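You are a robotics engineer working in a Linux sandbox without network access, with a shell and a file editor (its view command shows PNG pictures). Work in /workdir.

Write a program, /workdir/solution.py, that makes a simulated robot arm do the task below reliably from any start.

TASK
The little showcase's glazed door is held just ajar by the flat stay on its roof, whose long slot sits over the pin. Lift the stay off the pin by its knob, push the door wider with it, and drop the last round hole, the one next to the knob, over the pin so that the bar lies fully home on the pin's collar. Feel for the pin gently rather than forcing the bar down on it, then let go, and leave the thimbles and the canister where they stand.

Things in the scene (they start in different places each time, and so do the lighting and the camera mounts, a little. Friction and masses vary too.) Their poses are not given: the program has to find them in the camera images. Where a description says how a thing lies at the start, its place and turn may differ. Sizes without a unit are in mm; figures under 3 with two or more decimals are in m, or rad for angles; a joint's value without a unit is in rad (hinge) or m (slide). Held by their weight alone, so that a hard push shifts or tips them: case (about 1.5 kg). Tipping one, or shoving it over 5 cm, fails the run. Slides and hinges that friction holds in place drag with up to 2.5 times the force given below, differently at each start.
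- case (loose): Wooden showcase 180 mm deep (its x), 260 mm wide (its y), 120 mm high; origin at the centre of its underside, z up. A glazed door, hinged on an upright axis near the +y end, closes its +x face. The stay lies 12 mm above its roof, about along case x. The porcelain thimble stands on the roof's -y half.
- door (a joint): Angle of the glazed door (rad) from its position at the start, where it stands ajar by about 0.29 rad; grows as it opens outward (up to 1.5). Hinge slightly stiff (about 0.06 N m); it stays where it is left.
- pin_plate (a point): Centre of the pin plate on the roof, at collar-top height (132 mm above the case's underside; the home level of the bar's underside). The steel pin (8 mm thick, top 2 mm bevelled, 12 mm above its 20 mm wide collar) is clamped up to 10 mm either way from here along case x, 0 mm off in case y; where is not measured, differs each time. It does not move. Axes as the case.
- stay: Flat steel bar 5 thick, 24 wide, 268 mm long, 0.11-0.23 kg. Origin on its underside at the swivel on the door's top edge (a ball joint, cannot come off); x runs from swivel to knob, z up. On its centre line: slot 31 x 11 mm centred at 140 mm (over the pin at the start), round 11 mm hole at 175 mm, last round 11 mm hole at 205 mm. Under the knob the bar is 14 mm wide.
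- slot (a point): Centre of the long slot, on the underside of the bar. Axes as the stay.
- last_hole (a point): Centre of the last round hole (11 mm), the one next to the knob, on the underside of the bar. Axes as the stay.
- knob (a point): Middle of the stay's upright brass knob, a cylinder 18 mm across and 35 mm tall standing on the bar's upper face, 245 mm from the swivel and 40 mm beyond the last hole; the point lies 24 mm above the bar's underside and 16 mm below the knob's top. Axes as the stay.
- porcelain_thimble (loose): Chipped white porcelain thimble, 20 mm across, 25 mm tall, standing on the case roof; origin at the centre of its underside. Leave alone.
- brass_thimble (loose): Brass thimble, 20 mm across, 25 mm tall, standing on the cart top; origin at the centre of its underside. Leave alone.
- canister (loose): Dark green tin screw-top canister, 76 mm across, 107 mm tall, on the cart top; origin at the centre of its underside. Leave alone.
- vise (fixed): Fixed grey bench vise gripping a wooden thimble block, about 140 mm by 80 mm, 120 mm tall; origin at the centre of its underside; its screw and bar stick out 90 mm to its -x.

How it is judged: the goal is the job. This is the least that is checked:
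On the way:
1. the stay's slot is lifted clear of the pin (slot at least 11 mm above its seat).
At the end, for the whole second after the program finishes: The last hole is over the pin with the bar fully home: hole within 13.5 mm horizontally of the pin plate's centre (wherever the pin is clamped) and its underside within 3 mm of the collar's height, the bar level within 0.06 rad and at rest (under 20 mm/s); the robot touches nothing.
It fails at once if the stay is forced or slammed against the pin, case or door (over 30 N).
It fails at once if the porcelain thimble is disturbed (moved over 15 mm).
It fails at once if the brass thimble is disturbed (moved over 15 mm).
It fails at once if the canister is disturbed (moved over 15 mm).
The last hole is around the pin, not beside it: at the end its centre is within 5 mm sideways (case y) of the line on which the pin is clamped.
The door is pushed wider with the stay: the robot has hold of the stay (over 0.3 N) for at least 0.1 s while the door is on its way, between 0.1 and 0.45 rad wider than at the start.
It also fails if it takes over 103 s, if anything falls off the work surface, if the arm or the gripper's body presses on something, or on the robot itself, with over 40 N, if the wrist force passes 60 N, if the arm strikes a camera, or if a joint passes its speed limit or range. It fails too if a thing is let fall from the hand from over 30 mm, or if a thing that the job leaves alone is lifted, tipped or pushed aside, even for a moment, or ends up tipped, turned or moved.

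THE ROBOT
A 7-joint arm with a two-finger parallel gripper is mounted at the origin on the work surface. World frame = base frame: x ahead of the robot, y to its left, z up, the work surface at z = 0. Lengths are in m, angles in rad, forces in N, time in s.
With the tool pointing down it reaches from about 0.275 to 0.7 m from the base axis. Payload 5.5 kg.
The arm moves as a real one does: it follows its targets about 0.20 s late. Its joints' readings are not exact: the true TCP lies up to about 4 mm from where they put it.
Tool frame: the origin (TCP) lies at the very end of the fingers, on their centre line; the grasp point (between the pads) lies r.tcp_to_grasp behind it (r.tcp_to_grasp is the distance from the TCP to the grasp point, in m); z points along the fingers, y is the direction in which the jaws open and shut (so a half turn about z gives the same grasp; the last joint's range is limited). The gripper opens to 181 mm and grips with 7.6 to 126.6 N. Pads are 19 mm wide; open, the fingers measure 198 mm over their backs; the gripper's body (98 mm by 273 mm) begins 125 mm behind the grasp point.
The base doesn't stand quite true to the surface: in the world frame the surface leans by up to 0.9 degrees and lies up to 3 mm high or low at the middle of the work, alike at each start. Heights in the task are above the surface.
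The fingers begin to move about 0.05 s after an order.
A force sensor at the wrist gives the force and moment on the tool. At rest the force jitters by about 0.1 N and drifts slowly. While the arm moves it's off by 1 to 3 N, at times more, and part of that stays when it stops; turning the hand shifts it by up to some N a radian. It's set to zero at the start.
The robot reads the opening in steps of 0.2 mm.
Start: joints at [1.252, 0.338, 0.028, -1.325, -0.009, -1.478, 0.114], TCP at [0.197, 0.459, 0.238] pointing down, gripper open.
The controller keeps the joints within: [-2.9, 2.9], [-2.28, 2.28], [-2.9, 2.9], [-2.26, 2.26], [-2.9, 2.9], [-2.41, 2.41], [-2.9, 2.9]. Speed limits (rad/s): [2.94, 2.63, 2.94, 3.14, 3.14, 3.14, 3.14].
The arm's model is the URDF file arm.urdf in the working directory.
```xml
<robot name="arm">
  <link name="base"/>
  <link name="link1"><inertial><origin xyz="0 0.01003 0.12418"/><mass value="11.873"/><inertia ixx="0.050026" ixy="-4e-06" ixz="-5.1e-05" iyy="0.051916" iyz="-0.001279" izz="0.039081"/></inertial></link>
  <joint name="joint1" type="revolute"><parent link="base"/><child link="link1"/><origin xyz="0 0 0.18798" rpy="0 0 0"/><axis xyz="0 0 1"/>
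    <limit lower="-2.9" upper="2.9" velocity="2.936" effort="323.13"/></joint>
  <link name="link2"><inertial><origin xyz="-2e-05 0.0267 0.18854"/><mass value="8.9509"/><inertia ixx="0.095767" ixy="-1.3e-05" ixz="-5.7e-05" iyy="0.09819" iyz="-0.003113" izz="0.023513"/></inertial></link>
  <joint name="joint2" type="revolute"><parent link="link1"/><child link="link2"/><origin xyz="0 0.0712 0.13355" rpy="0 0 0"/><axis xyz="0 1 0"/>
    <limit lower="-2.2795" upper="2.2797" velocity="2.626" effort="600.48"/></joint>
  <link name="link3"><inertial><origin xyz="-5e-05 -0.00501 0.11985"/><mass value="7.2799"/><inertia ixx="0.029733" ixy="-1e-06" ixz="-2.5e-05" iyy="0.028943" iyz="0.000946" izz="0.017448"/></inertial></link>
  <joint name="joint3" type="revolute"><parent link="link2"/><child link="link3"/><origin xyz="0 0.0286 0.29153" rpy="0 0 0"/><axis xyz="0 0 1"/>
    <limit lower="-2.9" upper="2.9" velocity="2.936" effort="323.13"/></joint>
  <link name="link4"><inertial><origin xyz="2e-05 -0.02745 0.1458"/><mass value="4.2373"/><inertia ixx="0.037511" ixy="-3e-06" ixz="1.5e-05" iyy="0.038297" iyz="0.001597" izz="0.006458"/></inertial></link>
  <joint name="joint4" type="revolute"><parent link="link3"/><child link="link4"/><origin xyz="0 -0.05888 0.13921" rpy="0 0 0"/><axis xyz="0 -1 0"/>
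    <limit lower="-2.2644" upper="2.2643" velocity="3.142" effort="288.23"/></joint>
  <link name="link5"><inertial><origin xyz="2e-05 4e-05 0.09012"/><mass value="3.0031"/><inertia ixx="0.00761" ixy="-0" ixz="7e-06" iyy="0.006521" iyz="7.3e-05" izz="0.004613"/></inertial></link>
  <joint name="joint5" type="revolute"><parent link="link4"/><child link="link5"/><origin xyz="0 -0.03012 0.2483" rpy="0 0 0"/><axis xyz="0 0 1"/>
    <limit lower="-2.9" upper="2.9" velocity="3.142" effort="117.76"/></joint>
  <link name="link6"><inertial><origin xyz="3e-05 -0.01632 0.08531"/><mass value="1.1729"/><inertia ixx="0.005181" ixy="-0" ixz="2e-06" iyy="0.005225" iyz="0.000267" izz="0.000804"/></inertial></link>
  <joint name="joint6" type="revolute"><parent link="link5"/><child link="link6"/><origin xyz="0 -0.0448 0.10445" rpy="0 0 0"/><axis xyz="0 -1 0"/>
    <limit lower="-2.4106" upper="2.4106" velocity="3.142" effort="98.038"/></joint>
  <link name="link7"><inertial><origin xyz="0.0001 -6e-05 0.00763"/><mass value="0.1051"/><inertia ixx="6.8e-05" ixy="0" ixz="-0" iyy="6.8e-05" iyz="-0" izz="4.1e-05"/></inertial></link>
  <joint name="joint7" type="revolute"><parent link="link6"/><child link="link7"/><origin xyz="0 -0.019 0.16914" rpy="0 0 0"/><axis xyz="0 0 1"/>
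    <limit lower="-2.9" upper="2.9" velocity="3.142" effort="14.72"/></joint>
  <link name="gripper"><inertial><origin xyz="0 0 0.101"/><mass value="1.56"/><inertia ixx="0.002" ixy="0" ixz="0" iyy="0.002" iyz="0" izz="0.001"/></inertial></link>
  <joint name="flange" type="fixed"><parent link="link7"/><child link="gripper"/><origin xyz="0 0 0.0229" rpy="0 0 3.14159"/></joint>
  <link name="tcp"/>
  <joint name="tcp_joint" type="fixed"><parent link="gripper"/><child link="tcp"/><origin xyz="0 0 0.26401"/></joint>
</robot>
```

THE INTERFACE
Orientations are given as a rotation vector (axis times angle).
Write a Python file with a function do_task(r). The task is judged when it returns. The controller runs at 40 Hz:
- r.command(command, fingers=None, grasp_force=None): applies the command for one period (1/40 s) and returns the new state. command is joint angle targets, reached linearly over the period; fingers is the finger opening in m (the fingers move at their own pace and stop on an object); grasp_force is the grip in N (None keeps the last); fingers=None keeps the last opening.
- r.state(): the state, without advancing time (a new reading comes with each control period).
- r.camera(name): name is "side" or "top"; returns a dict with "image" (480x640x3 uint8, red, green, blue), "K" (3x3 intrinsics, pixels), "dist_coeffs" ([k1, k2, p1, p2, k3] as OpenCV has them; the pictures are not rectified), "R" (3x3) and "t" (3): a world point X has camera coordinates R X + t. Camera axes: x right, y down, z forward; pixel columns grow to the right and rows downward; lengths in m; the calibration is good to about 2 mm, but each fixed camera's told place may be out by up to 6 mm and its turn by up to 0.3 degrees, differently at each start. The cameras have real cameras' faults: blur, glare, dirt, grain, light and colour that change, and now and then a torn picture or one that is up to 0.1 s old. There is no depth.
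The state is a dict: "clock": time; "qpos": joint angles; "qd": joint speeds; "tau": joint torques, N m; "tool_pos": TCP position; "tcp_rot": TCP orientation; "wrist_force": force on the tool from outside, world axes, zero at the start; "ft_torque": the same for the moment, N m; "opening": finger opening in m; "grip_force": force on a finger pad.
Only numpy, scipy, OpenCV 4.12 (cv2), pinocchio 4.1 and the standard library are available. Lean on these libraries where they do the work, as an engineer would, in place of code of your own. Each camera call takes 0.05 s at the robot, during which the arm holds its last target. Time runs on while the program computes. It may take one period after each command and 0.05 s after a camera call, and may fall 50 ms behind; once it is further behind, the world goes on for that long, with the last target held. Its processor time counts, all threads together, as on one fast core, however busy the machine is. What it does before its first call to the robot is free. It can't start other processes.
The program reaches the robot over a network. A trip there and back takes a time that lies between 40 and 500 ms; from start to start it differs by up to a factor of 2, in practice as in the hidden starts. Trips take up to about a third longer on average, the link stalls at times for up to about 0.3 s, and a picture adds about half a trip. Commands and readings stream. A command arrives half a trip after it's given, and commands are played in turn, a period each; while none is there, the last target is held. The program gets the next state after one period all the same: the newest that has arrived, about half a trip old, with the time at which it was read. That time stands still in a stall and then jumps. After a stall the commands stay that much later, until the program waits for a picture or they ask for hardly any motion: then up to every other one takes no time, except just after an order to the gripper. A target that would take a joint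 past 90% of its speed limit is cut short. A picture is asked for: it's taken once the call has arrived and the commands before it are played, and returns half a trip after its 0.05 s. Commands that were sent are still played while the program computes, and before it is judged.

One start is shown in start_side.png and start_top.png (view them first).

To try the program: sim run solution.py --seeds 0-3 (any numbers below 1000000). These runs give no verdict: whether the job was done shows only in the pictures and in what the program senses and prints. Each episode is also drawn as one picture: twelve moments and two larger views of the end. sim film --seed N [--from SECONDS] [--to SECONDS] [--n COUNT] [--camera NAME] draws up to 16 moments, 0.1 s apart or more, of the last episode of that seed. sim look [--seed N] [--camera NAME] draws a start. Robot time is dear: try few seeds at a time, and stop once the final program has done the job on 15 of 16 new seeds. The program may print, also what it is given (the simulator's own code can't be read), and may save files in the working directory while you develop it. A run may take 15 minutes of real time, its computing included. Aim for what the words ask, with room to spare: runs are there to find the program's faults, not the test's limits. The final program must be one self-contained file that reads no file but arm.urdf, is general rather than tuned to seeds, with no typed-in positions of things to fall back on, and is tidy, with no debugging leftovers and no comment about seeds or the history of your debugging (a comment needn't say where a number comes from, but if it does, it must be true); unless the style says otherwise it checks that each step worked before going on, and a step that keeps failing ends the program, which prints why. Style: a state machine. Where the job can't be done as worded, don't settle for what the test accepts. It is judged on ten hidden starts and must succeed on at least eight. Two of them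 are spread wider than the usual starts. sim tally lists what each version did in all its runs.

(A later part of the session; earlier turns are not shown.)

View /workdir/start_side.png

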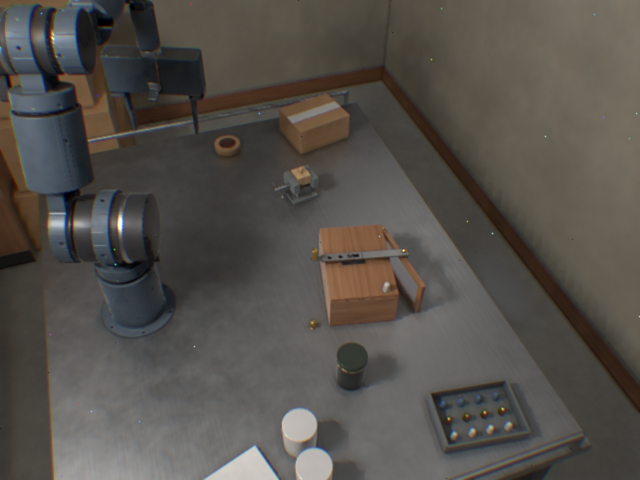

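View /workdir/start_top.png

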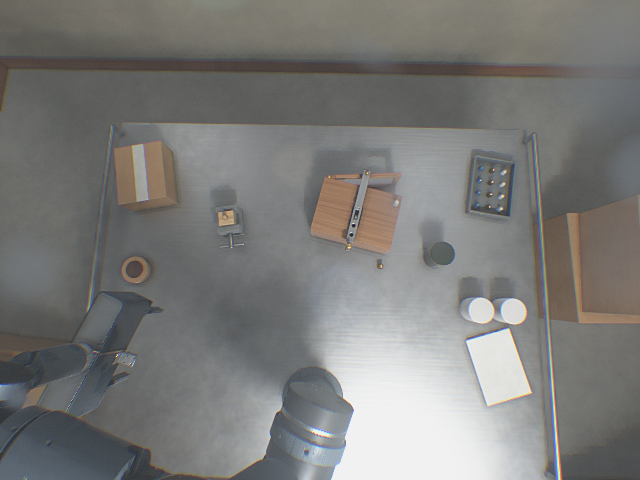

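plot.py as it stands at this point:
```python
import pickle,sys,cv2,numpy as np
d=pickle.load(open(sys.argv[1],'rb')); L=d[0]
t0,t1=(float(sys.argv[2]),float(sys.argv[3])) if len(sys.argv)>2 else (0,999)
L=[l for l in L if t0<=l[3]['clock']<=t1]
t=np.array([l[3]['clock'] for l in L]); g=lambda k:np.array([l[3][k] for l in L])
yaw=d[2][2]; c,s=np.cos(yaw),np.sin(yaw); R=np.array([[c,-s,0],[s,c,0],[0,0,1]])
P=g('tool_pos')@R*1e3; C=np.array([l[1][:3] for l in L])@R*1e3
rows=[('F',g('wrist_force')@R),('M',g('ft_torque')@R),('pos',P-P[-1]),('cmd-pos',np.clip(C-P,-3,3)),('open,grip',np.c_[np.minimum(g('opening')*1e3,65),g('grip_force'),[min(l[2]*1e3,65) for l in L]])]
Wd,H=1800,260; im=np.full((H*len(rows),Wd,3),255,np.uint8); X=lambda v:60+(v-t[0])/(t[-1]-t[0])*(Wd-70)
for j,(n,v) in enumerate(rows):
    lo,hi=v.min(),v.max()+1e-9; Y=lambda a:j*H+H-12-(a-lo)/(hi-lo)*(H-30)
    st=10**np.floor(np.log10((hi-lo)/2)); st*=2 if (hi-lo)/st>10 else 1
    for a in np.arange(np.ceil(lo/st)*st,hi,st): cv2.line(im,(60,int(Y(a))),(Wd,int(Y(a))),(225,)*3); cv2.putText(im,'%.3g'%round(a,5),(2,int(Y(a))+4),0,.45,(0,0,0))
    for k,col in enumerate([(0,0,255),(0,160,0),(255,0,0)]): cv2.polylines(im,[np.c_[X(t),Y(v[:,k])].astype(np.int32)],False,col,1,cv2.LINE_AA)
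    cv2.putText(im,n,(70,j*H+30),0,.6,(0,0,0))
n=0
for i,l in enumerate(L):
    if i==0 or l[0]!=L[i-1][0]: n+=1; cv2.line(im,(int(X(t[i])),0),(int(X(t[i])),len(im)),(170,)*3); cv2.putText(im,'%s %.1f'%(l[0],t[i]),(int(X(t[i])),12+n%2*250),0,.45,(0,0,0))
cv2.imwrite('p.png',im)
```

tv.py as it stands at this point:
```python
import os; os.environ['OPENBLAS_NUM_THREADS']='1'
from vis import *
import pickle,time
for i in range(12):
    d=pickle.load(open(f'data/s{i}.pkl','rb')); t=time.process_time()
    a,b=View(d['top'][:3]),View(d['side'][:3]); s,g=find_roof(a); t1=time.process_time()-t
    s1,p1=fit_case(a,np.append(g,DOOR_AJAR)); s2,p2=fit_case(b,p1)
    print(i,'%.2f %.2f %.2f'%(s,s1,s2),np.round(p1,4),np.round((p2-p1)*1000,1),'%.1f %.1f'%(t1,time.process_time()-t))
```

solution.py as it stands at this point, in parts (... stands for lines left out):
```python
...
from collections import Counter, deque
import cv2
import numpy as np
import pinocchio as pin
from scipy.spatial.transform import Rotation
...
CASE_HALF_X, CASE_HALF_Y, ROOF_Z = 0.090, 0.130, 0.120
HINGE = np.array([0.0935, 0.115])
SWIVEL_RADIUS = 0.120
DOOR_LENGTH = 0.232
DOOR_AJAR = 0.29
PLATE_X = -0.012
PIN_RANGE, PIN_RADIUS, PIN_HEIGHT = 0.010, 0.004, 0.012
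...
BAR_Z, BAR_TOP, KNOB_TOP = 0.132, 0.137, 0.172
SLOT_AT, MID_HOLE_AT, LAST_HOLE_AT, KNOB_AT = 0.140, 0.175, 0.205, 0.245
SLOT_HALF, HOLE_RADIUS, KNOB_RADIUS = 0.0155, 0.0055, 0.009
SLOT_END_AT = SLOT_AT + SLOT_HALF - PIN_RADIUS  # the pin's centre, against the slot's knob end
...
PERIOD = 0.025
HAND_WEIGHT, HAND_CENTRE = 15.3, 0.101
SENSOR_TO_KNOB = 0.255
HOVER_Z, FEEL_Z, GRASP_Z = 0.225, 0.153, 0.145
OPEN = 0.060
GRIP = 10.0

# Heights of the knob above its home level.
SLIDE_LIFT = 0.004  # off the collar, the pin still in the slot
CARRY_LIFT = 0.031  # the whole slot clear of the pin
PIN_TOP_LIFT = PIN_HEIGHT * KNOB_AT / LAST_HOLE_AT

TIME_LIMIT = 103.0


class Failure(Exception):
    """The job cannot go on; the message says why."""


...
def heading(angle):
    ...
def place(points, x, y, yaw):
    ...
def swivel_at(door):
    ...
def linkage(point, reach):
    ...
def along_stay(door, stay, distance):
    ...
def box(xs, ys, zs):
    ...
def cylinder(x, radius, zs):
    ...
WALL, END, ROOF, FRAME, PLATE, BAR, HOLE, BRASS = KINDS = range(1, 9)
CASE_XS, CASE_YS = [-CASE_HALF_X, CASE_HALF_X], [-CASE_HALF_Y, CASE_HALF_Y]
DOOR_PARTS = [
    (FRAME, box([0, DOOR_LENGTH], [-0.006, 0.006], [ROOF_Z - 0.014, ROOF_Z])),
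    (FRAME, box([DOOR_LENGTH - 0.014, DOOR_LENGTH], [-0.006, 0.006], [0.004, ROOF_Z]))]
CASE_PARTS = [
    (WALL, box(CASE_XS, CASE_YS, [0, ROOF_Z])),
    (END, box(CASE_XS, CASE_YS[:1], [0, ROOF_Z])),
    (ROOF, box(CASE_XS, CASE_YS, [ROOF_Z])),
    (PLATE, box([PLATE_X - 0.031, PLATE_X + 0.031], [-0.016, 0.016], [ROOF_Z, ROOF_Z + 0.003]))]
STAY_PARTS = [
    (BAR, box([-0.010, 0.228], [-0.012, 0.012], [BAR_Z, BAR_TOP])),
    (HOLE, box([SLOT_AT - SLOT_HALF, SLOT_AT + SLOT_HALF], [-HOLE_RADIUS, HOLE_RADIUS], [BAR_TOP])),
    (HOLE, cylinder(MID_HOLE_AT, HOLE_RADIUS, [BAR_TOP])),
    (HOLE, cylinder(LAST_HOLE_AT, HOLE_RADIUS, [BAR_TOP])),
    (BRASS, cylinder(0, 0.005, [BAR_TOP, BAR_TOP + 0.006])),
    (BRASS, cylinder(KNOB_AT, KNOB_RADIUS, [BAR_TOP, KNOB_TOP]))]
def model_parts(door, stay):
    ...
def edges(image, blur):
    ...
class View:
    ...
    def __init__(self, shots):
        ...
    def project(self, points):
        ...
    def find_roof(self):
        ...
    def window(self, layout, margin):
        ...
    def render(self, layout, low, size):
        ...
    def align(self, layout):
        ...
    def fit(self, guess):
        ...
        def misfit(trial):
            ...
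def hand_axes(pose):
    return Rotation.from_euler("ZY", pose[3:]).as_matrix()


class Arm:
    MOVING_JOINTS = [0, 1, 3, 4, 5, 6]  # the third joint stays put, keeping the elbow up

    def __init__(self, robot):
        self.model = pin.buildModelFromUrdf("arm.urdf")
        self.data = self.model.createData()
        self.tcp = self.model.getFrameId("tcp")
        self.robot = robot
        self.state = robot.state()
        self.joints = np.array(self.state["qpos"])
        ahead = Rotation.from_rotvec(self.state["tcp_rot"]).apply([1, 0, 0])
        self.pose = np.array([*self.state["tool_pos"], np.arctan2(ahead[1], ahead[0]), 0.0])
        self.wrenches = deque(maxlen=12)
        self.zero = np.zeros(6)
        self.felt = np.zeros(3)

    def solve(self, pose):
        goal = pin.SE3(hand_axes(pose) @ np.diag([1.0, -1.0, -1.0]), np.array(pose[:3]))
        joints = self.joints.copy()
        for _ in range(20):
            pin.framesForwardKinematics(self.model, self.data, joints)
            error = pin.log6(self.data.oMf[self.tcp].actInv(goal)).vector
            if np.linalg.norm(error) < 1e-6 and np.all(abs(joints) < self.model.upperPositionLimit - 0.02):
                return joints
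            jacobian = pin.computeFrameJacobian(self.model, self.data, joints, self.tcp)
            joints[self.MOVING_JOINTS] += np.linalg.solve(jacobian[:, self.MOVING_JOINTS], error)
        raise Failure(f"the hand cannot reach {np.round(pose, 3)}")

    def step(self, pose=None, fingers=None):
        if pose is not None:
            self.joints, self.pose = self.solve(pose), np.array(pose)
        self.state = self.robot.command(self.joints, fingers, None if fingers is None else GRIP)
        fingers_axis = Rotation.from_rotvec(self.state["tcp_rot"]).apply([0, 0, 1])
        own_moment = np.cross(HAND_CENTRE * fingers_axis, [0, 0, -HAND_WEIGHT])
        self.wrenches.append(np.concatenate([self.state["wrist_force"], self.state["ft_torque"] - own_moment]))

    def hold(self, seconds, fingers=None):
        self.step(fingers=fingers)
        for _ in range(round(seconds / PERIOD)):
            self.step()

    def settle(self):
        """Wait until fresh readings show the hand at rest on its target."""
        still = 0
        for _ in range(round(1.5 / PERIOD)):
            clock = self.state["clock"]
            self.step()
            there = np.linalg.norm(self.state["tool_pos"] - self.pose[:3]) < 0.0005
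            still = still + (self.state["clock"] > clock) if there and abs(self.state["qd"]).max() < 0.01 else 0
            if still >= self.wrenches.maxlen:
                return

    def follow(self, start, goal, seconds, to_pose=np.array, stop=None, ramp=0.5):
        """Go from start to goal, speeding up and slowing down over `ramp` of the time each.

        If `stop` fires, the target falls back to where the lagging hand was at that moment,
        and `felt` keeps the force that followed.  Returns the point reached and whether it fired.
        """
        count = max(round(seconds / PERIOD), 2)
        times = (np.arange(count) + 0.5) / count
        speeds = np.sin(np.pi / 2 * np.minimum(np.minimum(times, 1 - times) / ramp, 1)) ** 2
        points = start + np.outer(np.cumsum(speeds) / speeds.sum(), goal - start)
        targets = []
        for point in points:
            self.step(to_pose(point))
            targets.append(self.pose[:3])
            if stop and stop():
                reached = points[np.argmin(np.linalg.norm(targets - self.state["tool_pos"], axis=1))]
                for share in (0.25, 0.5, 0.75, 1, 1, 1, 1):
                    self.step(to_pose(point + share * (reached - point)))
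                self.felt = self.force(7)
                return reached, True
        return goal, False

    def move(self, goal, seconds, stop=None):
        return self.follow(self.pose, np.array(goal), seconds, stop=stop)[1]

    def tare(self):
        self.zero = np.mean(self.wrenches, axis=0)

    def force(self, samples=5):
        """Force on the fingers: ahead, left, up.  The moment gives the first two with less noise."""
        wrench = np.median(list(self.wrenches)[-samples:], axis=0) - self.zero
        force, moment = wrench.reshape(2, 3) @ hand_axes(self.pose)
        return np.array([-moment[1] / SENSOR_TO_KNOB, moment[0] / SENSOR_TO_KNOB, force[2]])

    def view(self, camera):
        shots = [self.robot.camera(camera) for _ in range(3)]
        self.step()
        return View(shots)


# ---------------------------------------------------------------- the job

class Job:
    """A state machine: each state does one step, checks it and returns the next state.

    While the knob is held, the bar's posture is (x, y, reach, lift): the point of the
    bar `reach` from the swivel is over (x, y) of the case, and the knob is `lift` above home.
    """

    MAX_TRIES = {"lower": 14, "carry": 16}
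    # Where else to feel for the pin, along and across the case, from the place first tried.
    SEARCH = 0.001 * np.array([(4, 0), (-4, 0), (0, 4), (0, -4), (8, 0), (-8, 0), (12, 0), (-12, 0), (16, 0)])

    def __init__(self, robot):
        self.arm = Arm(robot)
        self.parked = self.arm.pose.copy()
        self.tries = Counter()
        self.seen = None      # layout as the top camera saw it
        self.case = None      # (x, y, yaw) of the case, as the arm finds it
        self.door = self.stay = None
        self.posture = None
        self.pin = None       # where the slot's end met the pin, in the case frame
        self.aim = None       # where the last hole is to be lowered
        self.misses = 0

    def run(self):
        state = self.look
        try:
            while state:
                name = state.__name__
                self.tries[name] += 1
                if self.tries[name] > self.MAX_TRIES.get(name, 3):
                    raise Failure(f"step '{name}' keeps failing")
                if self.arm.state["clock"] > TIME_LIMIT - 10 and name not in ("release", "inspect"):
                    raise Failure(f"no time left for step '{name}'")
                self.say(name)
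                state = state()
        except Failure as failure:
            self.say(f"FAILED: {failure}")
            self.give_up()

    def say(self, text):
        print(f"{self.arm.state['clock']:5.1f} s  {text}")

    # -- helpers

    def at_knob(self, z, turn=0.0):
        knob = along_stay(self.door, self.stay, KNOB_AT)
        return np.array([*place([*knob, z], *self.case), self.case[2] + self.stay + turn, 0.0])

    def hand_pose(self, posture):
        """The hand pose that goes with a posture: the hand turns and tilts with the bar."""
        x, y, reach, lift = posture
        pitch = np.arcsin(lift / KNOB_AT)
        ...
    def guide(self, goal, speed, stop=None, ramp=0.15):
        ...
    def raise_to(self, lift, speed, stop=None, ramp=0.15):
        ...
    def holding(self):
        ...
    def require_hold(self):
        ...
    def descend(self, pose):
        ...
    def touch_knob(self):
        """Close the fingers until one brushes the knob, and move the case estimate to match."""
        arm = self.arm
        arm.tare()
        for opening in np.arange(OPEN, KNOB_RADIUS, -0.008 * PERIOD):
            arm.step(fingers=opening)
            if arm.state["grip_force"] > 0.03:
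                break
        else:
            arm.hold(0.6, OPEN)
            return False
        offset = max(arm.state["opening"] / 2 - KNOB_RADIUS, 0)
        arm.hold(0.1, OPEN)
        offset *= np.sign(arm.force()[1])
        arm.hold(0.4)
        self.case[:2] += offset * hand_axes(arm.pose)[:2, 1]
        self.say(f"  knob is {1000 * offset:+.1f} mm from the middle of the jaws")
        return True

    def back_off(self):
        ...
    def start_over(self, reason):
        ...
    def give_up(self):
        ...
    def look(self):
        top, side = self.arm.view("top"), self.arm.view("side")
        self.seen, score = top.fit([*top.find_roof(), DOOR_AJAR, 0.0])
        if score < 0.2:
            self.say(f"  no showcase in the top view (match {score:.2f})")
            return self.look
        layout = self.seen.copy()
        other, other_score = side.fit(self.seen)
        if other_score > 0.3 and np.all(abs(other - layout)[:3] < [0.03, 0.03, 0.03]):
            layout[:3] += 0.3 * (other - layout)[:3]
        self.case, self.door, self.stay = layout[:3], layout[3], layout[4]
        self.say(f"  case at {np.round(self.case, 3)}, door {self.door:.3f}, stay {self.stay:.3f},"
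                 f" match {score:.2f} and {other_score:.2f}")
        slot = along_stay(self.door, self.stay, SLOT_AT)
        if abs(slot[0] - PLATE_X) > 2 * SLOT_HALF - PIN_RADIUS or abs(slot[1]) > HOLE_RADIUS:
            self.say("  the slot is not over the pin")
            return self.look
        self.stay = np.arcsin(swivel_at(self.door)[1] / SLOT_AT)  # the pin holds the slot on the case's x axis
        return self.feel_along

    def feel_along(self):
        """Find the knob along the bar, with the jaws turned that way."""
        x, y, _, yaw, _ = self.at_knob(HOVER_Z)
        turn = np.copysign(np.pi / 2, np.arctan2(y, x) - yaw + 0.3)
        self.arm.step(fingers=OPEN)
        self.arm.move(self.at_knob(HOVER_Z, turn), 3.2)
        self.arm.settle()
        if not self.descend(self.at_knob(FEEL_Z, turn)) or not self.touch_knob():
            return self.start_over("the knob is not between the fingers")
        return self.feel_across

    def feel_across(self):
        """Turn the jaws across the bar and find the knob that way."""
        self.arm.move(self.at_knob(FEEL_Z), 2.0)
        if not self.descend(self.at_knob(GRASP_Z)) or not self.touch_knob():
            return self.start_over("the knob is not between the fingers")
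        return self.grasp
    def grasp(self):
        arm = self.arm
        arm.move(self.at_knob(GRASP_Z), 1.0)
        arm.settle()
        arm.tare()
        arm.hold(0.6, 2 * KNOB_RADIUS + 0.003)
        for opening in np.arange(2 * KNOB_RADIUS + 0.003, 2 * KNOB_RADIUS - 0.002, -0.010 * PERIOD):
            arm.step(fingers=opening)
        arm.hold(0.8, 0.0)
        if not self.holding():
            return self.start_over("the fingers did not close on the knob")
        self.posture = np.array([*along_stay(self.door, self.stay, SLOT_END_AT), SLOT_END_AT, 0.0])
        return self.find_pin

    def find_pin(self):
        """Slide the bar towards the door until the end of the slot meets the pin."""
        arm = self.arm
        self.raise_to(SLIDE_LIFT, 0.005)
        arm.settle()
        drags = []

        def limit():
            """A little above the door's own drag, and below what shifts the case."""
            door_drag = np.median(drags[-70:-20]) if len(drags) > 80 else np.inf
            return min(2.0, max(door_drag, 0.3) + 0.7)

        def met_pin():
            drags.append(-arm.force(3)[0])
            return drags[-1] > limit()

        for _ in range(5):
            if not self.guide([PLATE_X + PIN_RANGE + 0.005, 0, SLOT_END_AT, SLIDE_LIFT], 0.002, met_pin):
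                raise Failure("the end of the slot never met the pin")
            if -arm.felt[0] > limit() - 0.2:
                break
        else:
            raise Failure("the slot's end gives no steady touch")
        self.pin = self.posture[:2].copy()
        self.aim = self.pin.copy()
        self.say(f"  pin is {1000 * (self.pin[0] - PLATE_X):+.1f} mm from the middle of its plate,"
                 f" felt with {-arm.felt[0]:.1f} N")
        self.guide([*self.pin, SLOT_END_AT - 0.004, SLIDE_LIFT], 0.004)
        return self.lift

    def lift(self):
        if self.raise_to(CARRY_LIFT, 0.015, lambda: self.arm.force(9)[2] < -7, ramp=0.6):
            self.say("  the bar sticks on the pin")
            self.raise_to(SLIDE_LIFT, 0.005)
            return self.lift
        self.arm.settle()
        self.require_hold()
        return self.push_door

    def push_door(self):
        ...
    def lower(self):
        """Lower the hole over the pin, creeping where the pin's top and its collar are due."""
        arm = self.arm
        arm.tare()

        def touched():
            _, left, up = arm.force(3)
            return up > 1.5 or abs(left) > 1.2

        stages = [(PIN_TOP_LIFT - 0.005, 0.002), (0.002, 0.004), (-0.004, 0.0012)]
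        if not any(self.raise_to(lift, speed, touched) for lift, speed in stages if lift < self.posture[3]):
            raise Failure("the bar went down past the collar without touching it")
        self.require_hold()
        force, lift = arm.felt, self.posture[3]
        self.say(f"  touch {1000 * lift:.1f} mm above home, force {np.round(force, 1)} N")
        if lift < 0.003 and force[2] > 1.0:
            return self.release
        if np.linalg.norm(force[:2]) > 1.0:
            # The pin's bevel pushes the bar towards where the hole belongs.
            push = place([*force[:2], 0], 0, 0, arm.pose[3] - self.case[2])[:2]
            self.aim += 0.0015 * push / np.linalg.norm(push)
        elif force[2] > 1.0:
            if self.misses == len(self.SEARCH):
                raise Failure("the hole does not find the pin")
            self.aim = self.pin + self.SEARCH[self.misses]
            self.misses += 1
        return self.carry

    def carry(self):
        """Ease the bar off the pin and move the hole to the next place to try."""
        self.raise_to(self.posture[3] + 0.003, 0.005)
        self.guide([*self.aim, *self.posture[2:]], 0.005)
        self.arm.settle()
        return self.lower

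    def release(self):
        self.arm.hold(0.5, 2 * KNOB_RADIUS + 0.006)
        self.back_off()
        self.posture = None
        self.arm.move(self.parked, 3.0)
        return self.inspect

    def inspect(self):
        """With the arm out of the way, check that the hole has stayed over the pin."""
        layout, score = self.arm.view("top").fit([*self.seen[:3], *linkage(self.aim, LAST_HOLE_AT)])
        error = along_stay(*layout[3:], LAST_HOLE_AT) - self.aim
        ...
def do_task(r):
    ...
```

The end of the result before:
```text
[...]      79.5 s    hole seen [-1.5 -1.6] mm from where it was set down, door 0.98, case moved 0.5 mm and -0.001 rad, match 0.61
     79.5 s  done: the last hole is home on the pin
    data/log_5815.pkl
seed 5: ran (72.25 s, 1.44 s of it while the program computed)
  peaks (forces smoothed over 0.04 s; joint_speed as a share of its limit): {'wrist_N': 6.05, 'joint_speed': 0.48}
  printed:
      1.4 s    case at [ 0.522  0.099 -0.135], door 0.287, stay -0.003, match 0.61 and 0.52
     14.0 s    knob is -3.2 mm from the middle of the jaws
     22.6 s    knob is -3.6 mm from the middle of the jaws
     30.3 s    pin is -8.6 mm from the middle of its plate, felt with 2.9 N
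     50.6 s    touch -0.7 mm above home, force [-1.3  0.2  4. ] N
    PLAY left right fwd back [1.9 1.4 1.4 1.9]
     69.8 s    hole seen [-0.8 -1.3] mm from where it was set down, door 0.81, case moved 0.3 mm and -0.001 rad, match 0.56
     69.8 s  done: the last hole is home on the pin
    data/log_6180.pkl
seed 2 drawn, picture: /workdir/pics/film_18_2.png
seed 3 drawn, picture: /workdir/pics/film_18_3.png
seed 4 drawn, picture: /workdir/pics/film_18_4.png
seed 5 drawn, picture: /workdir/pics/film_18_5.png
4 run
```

```bash
cd /workdir; python plot.py data/log_5942.pkl 22 54
python - <<'E'
import pickle,glob,numpy as np
for f in glob.glob('data/log_*'):
    d=pickle.load(open(f,'rb')); y=d[2][2]; L=[l for l in d[0] if l[0]=='find_pin']
    m=np.array([l[3]['ft_torque']@[-np.sin(y),np.cos(y),0] for l in L])/.255
    print(f,np.round(m[::12],1), m.max().round(1))
E
(cat solution.py; echo "PROBE=False; ERR=np.array([0,.0027])"; cat devtail.py) > dev.py; sim run dev.py --seeds 6 | grep -v ' s  [a-z_]*$'; cp log.pkl la.pkl
(cat solution.py; echo "PROBE=False; ERR=np.array([.006,0])"; cat devtail.py) > dev.py; sim run dev.py --seeds 7 | grep -v ' s  [a-z_]*$'; cp log.pkl lb.pkl
```

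View /workdir/p.png

View /workdir/pics/film_18_2.png

```text
data/log_6180.pkl [ 0.5 -1.4 -0.5  0.6  0.5  0.1  0.1  0.6  0.6  0.7  0.6  0.7  0.7  2.7
  4.   4.1 -1.2 -1.1] 4.3
data/log_5815.pkl [ 0.6  0.5 -0.7  1.3  1.2  0.7  0.5  1.2  1.2  1.2  1.2  1.2  1.1  1.2
  1.2  1.2  1.2  1.2  1.2  1.2  1.2  1.3  1.2  1.2  1.2  1.2  1.3  1.3
  1.2  1.3  1.3  1.3  1.3  1.3  1.2  1.2  1.2  1.3  1.2  1.3  1.2  1.3
  1.6  4.9  4.2  4.2 -1.4] 5.2
data/log_5769.pkl [ 0.5  0.5 -1.2 -1.2  1.3  1.2  1.2  1.3  1.2  1.2  1.2  1.2  1.2  1.2
  1.3  1.3  1.2  1.3  1.2  1.3  1.2  1.3  1.3  1.2  1.2  1.3  1.2  1.2
  1.2  1.3  1.8  3.4  3.3  3.3  3.3 -1.5 -1.4] 3.9
data/log_5856.pkl [-0.  -0.  -4.2  1.1  1.1  1.1  1.2  1.1  1.1  1.1  1.1  1.2  1.2  1.2
  1.2  1.2  1.1  1.1  1.2  1.2  1.2  1.2  1.2  1.2  1.2  1.2  1.2  1.2
  1.2  1.2  1.2  1.2  1.2  1.2  1.2  1.2  1.2  1.2  1.7  4.5  3.8  3.8
 -1.1] 4.7
data/log_5942.pkl [ 0.5  0.4 -1.2  0.1 -0.5 -0.7 -0.7 -0.3  0.4  0.5  0.5  0.4 -0.   0.4
  0.5  0.4  0.4  0.5  0.4  2.5  3.7  3.6 -0.8] 4.3
seed 6: ran (73.17 s, 0.89 s of it while the program computed)
  peaks (forces smoothed over 0.04 s; joint_speed as a share of its limit): {'wrist_N': 6.35, 'joint_speed': 0.48}
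  printed:
      1.8 s    case at [ 0.603 -0.006 -0.076], door 0.291, stay -0.004, match 0.49 and 0.62
     14.5 s    knob is -2.4 mm from the middle of the jaws
     23.7 s    knob is -2.3 mm from the middle of the jaws
     38.3 s    pin is +4.5 mm from the middle of its plate, felt with 3.3 N
     53.7 s    touch 11.0 mm above home, force [-0.5 -1.8  2.3] N
     64.2 s    touch -1.2 mm above home, force [-3.6  0.6  3.8] N
     70.9 s    hole seen [-1.7 -0.4] mm from where it was set down, door 0.95, case moved 0.7 mm and +0.000 rad, match 0.42
     70.9 s  done: the last hole is home on the pin
    data/log_5941.pkl
seed 6 drawn, picture: /workdir/pics/film_19_6.png
1 run
seed 7: ran (99.72 s, 1.02 s of it while the program computed)
  peaks (forces smoothed over 0.04 s; joint_speed as a share of its limit): {'wrist_N': 8.59, 'joint_speed': 0.48}
  printed:
      1.6 s    case at [ 0.55   0.03  -0.163], door 0.280, stay -0.008, match 0.55 and 0.58
     13.5 s    knob is -6.1 mm from the middle of the jaws
     22.9 s    knob is -0.9 mm from the middle of the jaws
     38.9 s    pin is +6.4 mm from the middle of its plate, felt with 2.9 N
     54.0 s    touch 12.3 mm above home, force [-0.7 -0.2  4. ] N
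     58.8 s    touch 12.1 mm above home, force [1.3 1.2 4.5] N
     63.2 s    touch 12.0 mm above home, force [ 1.5 -0.2  4.2] N
     67.2 s    touch 11.9 mm above home, force [1.6 1.3 4.6] N
     71.8 s    touch 11.8 mm above home, force [ 1.5 -0.   4.3] N
     75.7 s    touch 11.8 mm above home, force [ 1.6 -0.1  4.4] N
     79.7 s    touch 11.6 mm above home, force [ 1.4 -0.1  4.3] N
     84.0 s    touch 11.5 mm above home, force [ 1.5 -0.1  4.3] N
     88.1 s    touch 11.4 mm above home, force [ 0.8 -0.3  4.4] N
     93.2 s  FAILED: no time left for step 'lower'
    data/log_5797.pkl
seed 7 drawn, picture: /workdir/pics/film_20_7.png
1 run
```

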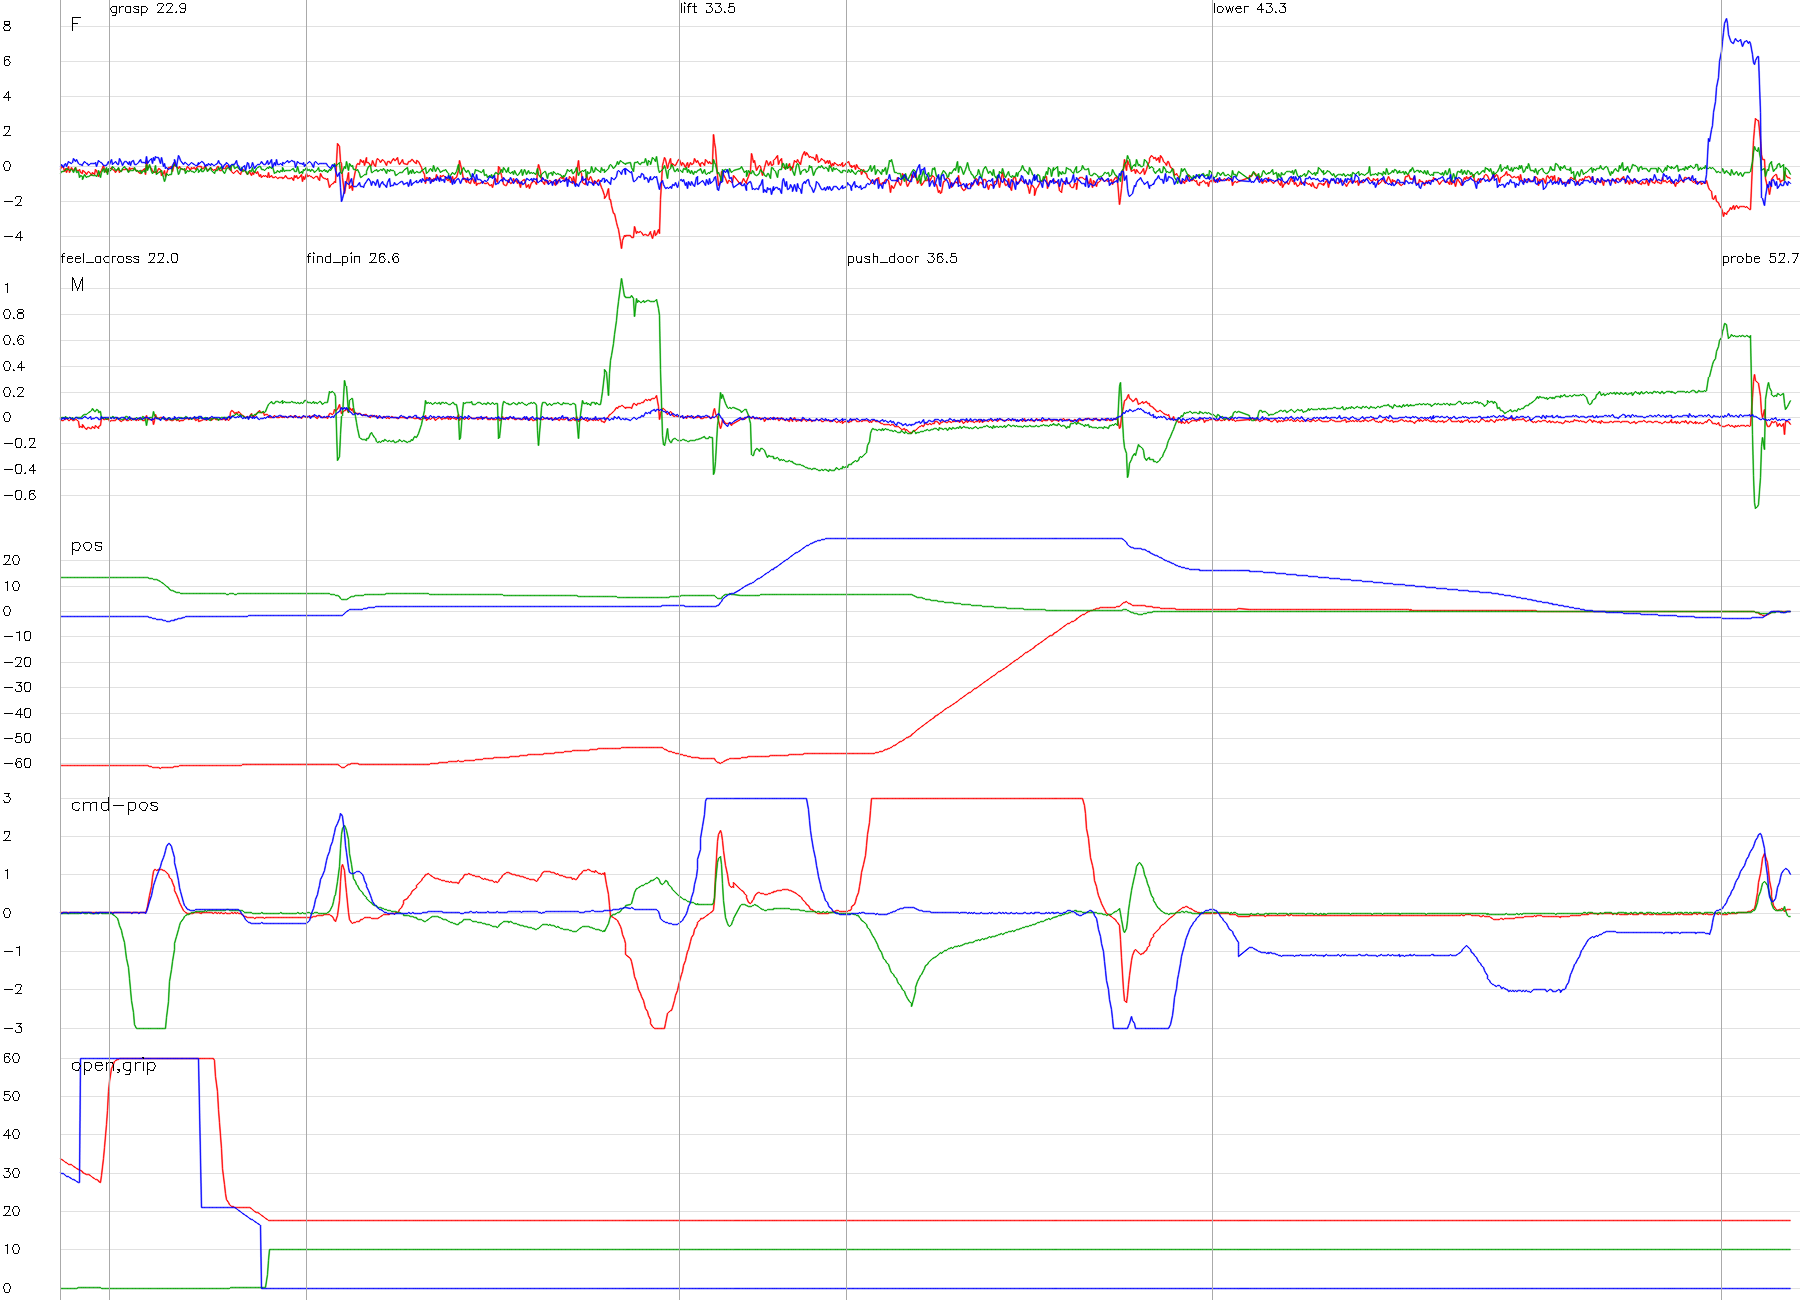

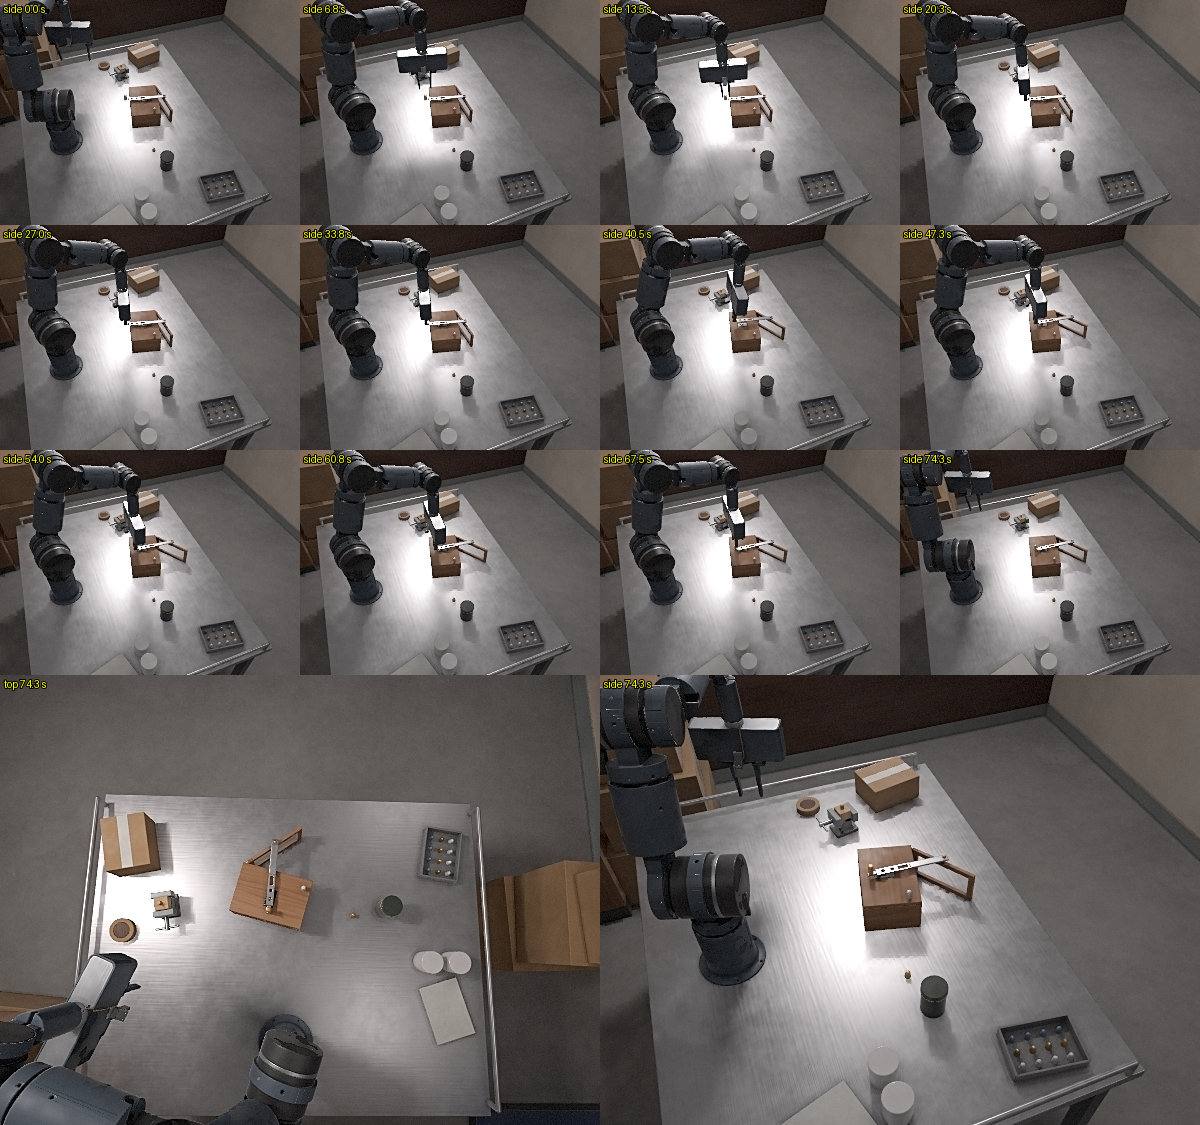

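```bash
cd /workdir; python - <<'E'
s=open('solution.py').read()
def rep(a,b):
    global s
    assert s.count(a)==1,a
    s=s.replace(a,b)
a=s.index('        if np.linalg.norm(force[:2]) > 1.0:'); b=s.index('    def release(self):')
s=s[:a]+'''        if np.linalg.norm(force) < 1.0:
            return self.lower
        if lift < PIN_ENTERED_LIFT:
            self.nudge = 0.0008 * force[:2] / np.linalg.norm(force[:2])
        elif abs(force[1]) > max(0.8, 0.5 * force[2]):
            # On the pin's bevel.  Only the sideways push is telling: the door's drag masks the other.
            self.nudge = np.array([0, np.copysign(0.0018, force[1])])
        else:
            return self.search
        return self.ease

    def ease(self):
        """The pin rubs the rim of the hole: give way to it."""
        self.aim += place([*self.nudge, 0], 0, 0, self.arm.pose[3] - self.case[2])[:2]
        self.guide([*self.aim, LAST_HOLE_AT, self.posture[3] + 0.002], 0.003)
        self.arm.settle()
        return self.lower

    def search(self):
        """The bar came down on top of the pin: lift it and try the next place."""
        self.aim = self.pin + self.SEARCH[self.tries["search"] - 1]
        self.raise_to(PIN_TOP_LIFT + 0.001, 0.005)
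        self.guide([*self.aim, *self.posture[2:]], 0.008)
        self.arm.settle()
        return self.lower

'''+s[b:]
a=s.index('    MAX_TRIES = '); b=s.index('    def __init__(self, robot):\n        self.arm = Arm')
s=s[:a]+'''    # Where else to feel for the pin, along and across the case, from the place first tried.
    SEARCH = 0.001 * np.array([(3, 0), (-3, 0), (6, 0), (-6, 0), (0, 4), (0, -4), (9, 0), (12, 0)])
    MAX_TRIES = {"lower": 14, "ease": 5, "search": len(SEARCH)}

'''+s[b:]
rep("        self.misses = 0\n","        self.nudge = None     # how far to give way to the pin, along and across the bar\n")
rep("(PIN_TOP_LIFT - 0.005, 0.002)","(PIN_ENTERED_LIFT, 0.002)")
rep("KNOB_AT / LAST_HOLE_AT\n","KNOB_AT / LAST_HOLE_AT\nPIN_ENTERED_LIFT = PIN_TOP_LIFT - 0.0055  # the hole is past the pin's bevel\n")
rep('''if self.arm.state["clock"] > TIME_LIMIT - 10 and''','''if self.time_left() < 14 and''')
rep('''    # -- helpers
''','''    # -- helpers

    def time_left(self):
        return TIME_LIMIT - self.arm.state["clock"]
''')
rep('''        self.posture = None
        self.arm.move(self.parked, 3.0)
''','''        self.posture = None
        if self.arm.state["grip_force"] > 0.03 or self.arm.state["opening"] < OPEN - 0.005:
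            raise Failure("the fingers did not let go")
        if self.time_left() < 13:
            self.say("done: the bar was felt to be home; no time is left to look at it")
            return None
        self.arm.move(self.parked, 3.0)
        self.arm.settle()
''')
rep('''        arm.hold(0.1, OPEN)
        offset *= np.sign(arm.force()[1])
        arm.hold(0.4)
''','''        side = arm.state["grip_force"] * arm.force(1)[1]
        for _ in range(round(0.6 / PERIOD)):
            arm.step(fingers=OPEN)
            side += arm.state["grip_force"] * arm.force(1)[1]
        offset *= np.sign(side)
''')
a=s.index('        arm.hold(0.6, 2 * KNOB_RADIUS + 0.003)'); b=s.index('        arm.hold(0.8, 0.0)')
s=s[:a]+'''        opening = OPEN
        while opening > 2 * KNOB_RADIUS - 0.002:
            opening -= PERIOD * (0.025 if opening > 2 * KNOB_RADIUS + 0.006 else 0.010)
            arm.step(fingers=opening)
            if abs(arm.force(3)[1]) > 1.0:
                self.say("  the knob is off centre")
                arm.hold(0.6, OPEN)
                return self.feel_across
'''+s[b:]
rep('''        self.raise_to(SLIDE_LIFT, 0.005)
        arm.settle()''','''        self.raise_to(SLIDE_LIFT, 0.0025)
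        arm.settle()''')
open('solution.py','w').write(s)
E
python - <<'E'
import pickle,glob,numpy as np,cv2
from solution import *
for f in glob.glob('data/log_*'):
    d=pickle.load(open(f,'rb'))
    for tag in('feel_along','feel_across'):
        L=[l for l in d[0] if l[0]==tag]; i=next(i for i,l in enumerate(L) if l[3]['grip_force']>.03)
        z=np.mean([l[3]['ft_torque'] for l in L[i-30:i-5]],0)
        print(f[9:13],tag,np.round([((l[3]['ft_torque']-z)@hand_axes(l[1]))[0]/.255 for l in L[i:i+16:2]],2),np.round([l[3]['grip_force'] for l in L[i:i+8:2]],2))
for i in range(12):
    d=pickle.load(open(f'data/s{i}.pkl','rb')); v=View(d['top'][:3]); g=v.find_roof(); l,s=v.fit([*g,.29,0])
    sv=View(d['side'][:3]); gs=sv.find_roof()
    _,_,ar=v.window(l,3); v.warmth[ar]=0; g2=v.find_roof()
    try: l2,s2=v.fit([*g2,.29,0])
    except Exception as e: s2=-1; print(repr(e))
    def sc(v,g):
        u,w=np.meshgrid(*[np.arange(-40,41)*.005]*2); a,b=u*np.cos(g[2])+w*np.sin(g[2]),w*np.cos(g[2])-u*np.sin(g[2])
        T=(abs(a)<.09)&(abs(b)<.13)&(abs(b)>.012)
        P=cv2.remap(v.warmth,v.project(np.dstack([u+g[0],w+g[1],u*0+.12])).astype(np.float32),None,1); return np.corrcoef(P.ravel(),T.ravel())[0,1]
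    print(i,np.round(l,3),'%.2f'%s,'| 2nd',np.round(g2,2),'%.2f fit %.2f'%(sc(v,g2),s2),'| side',np.round(gs,2))
E
```

```text
6180 feel_along [-0.7  -0.91 -0.98 -1.09  0.14 -0.    0.01 -0.03] [0.31 0.42 0.47 0.5 ]
6180 feel_across [-0.16 -0.22 -0.27 -0.24  0.02 -0.    0.03 -0.02] [0.07 0.09 0.1  0.1 ]
5815 feel_along [-0.63 -1.68 -1.74 -1.82 -0.14 -0.01 -0.03  0.01] [0.31 0.8  0.84 0.87]
5815 feel_across [-0.08 -0.28 -0.27 -0.27 -0.01  0.01  0.01 -0.02] [0.04 0.12 0.12 0.12]
5769 feel_along [ 0.62  1.56  1.72  1.83  1.75  0.13 -0.05  0.03] [0.31 0.76 0.83 0.84]
5769 feel_across [-0.22 -0.24 -0.24 -0.22 -0.22  0.03  0.    0.01] [0.09 0.1  0.1  0.1 ]
5941 feel_along [-0.11 -1.77 -1.61 -1.54 -1.53  0.18 -0.05  0.  ] [0.05 0.82 0.71 0.69]
5941 feel_across [-0.18 -0.19 -0.18 -0.18 -0.16 -0.11 -0.14 -0.18] [0.09 0.08 0.07 0.08]
5797 feel_along [-0.71 -1.22 -1.32 -1.42 -1.5  -1.44 -1.53 -1.47] [0.35 0.56 0.61 0.64]
5797 feel_across [-0.13 -0.28 -0.26 -0.26 -0.29 -0.07  0.02  0.01] [0.05 0.12 0.11 0.11]
5856 feel_along [-0.11 -1.98 -1.77 -1.71 -1.64  0.19 -0.02  0.  ] [0.05 0.88 0.81 0.77]
5856 feel_across [ 0.25  0.29  0.26  0.29  0.18  0.03 -0.02 -0.05] [0.09 0.11 0.11 0.11]
5942 feel_along [ 0.12  0.84  1.05  1.    0.85  0.84 -0.02 -0.01] [0.07 0.38 0.44 0.46]
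5942 feel_across [-0.24 -0.25 -0.25 -0.25 -0.28 -0.2  -0.19 -0.28] [0.1  0.11 0.1  0.1 ]
0 [ 0.571  0.015  0.054  0.287 -0.006] 0.60 | 2nd [0.5  0.24 0.38] 0.36 fit 0.01 | side [ 0.55  0.01 -0.14]
1 [ 0.601 -0.024  0.269  0.288  0.001] 0.69 | 2nd [0.62 0.03 0.98] nan fit 0.01 | side [ 0.6  -0.04  0.22]
2 [ 0.543  0.017 -0.301  0.288  0.001] 0.66 | 2nd [0.42 0.07 1.14] nan fit 0.05 | side [ 0.54  0.02 -0.3 ]
3 [ 0.535  0.06  -0.247  0.289 -0.002] 0.57 | 2nd [ 0.5  -0.24  0.38] 0.22 fit 0.01 | side [ 0.54  0.06 -0.26]
4 [ 0.521  0.097 -0.133  0.288 -0.003] 0.61 | 2nd [ 0.35  0.35 -0.66] 0.26 fit 0.02 | side [ 0.52  0.11 -0.14]
5 [ 0.576  0.006 -0.257  0.285  0.002] 0.70 | 2nd [ 0.66 -0.18  0.98] nan fit 0.00 | side [ 0.58  0.02 -0.26]
6 [ 0.601 -0.007 -0.072  0.292 -0.003] 0.49 | 2nd [ 0.55 -0.25 -1.22] 0.21 fit 0.02 | side [ 0.6   0.01 -0.14]
7 [ 0.551  0.029 -0.16   0.281 -0.008] 0.55 | 2nd [ 0.52 -0.28  0.18] 0.25 fit 0.04 | side [ 0.55  0.04 -0.18]
8 [ 0.55  -0.063  0.162  0.291  0.   ] 0.48 | 2nd [ 0.54 -0.25 -0.98] 0.26 fit 0.00 | side [ 0.53 -0.06  0.14]
9 [ 0.538 -0.013  0.165  0.29   0.007] 0.68 | 2nd [ 0.53  0.06 -0.54] nan fit 0.01 | side [ 0.53 -0.02  0.14]
10 [ 0.563 -0.134 -0.217  0.292 -0.001] 0.68 | 2nd [ 0.53  0.05 -1.1 ] nan fit 0.00 | side [ 0.56 -0.12 -0.22]
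11 [ 0.573  0.044 -0.28   0.282 -0.005] 0.71 | 2nd [ 0.37  0.26 -0.54] 0.25 fit 0.00 | side [ 0.59  0.06 -0.26]
numpy/lib/_function_base_impl.py:3065: RuntimeWarning: invalid value encountered in divide
  c /= stddev[:, None]
numpy/lib/_function_base_impl.py:3066: RuntimeWarning: invalid value encountered in divide
  c /= stddev[None, :]
```

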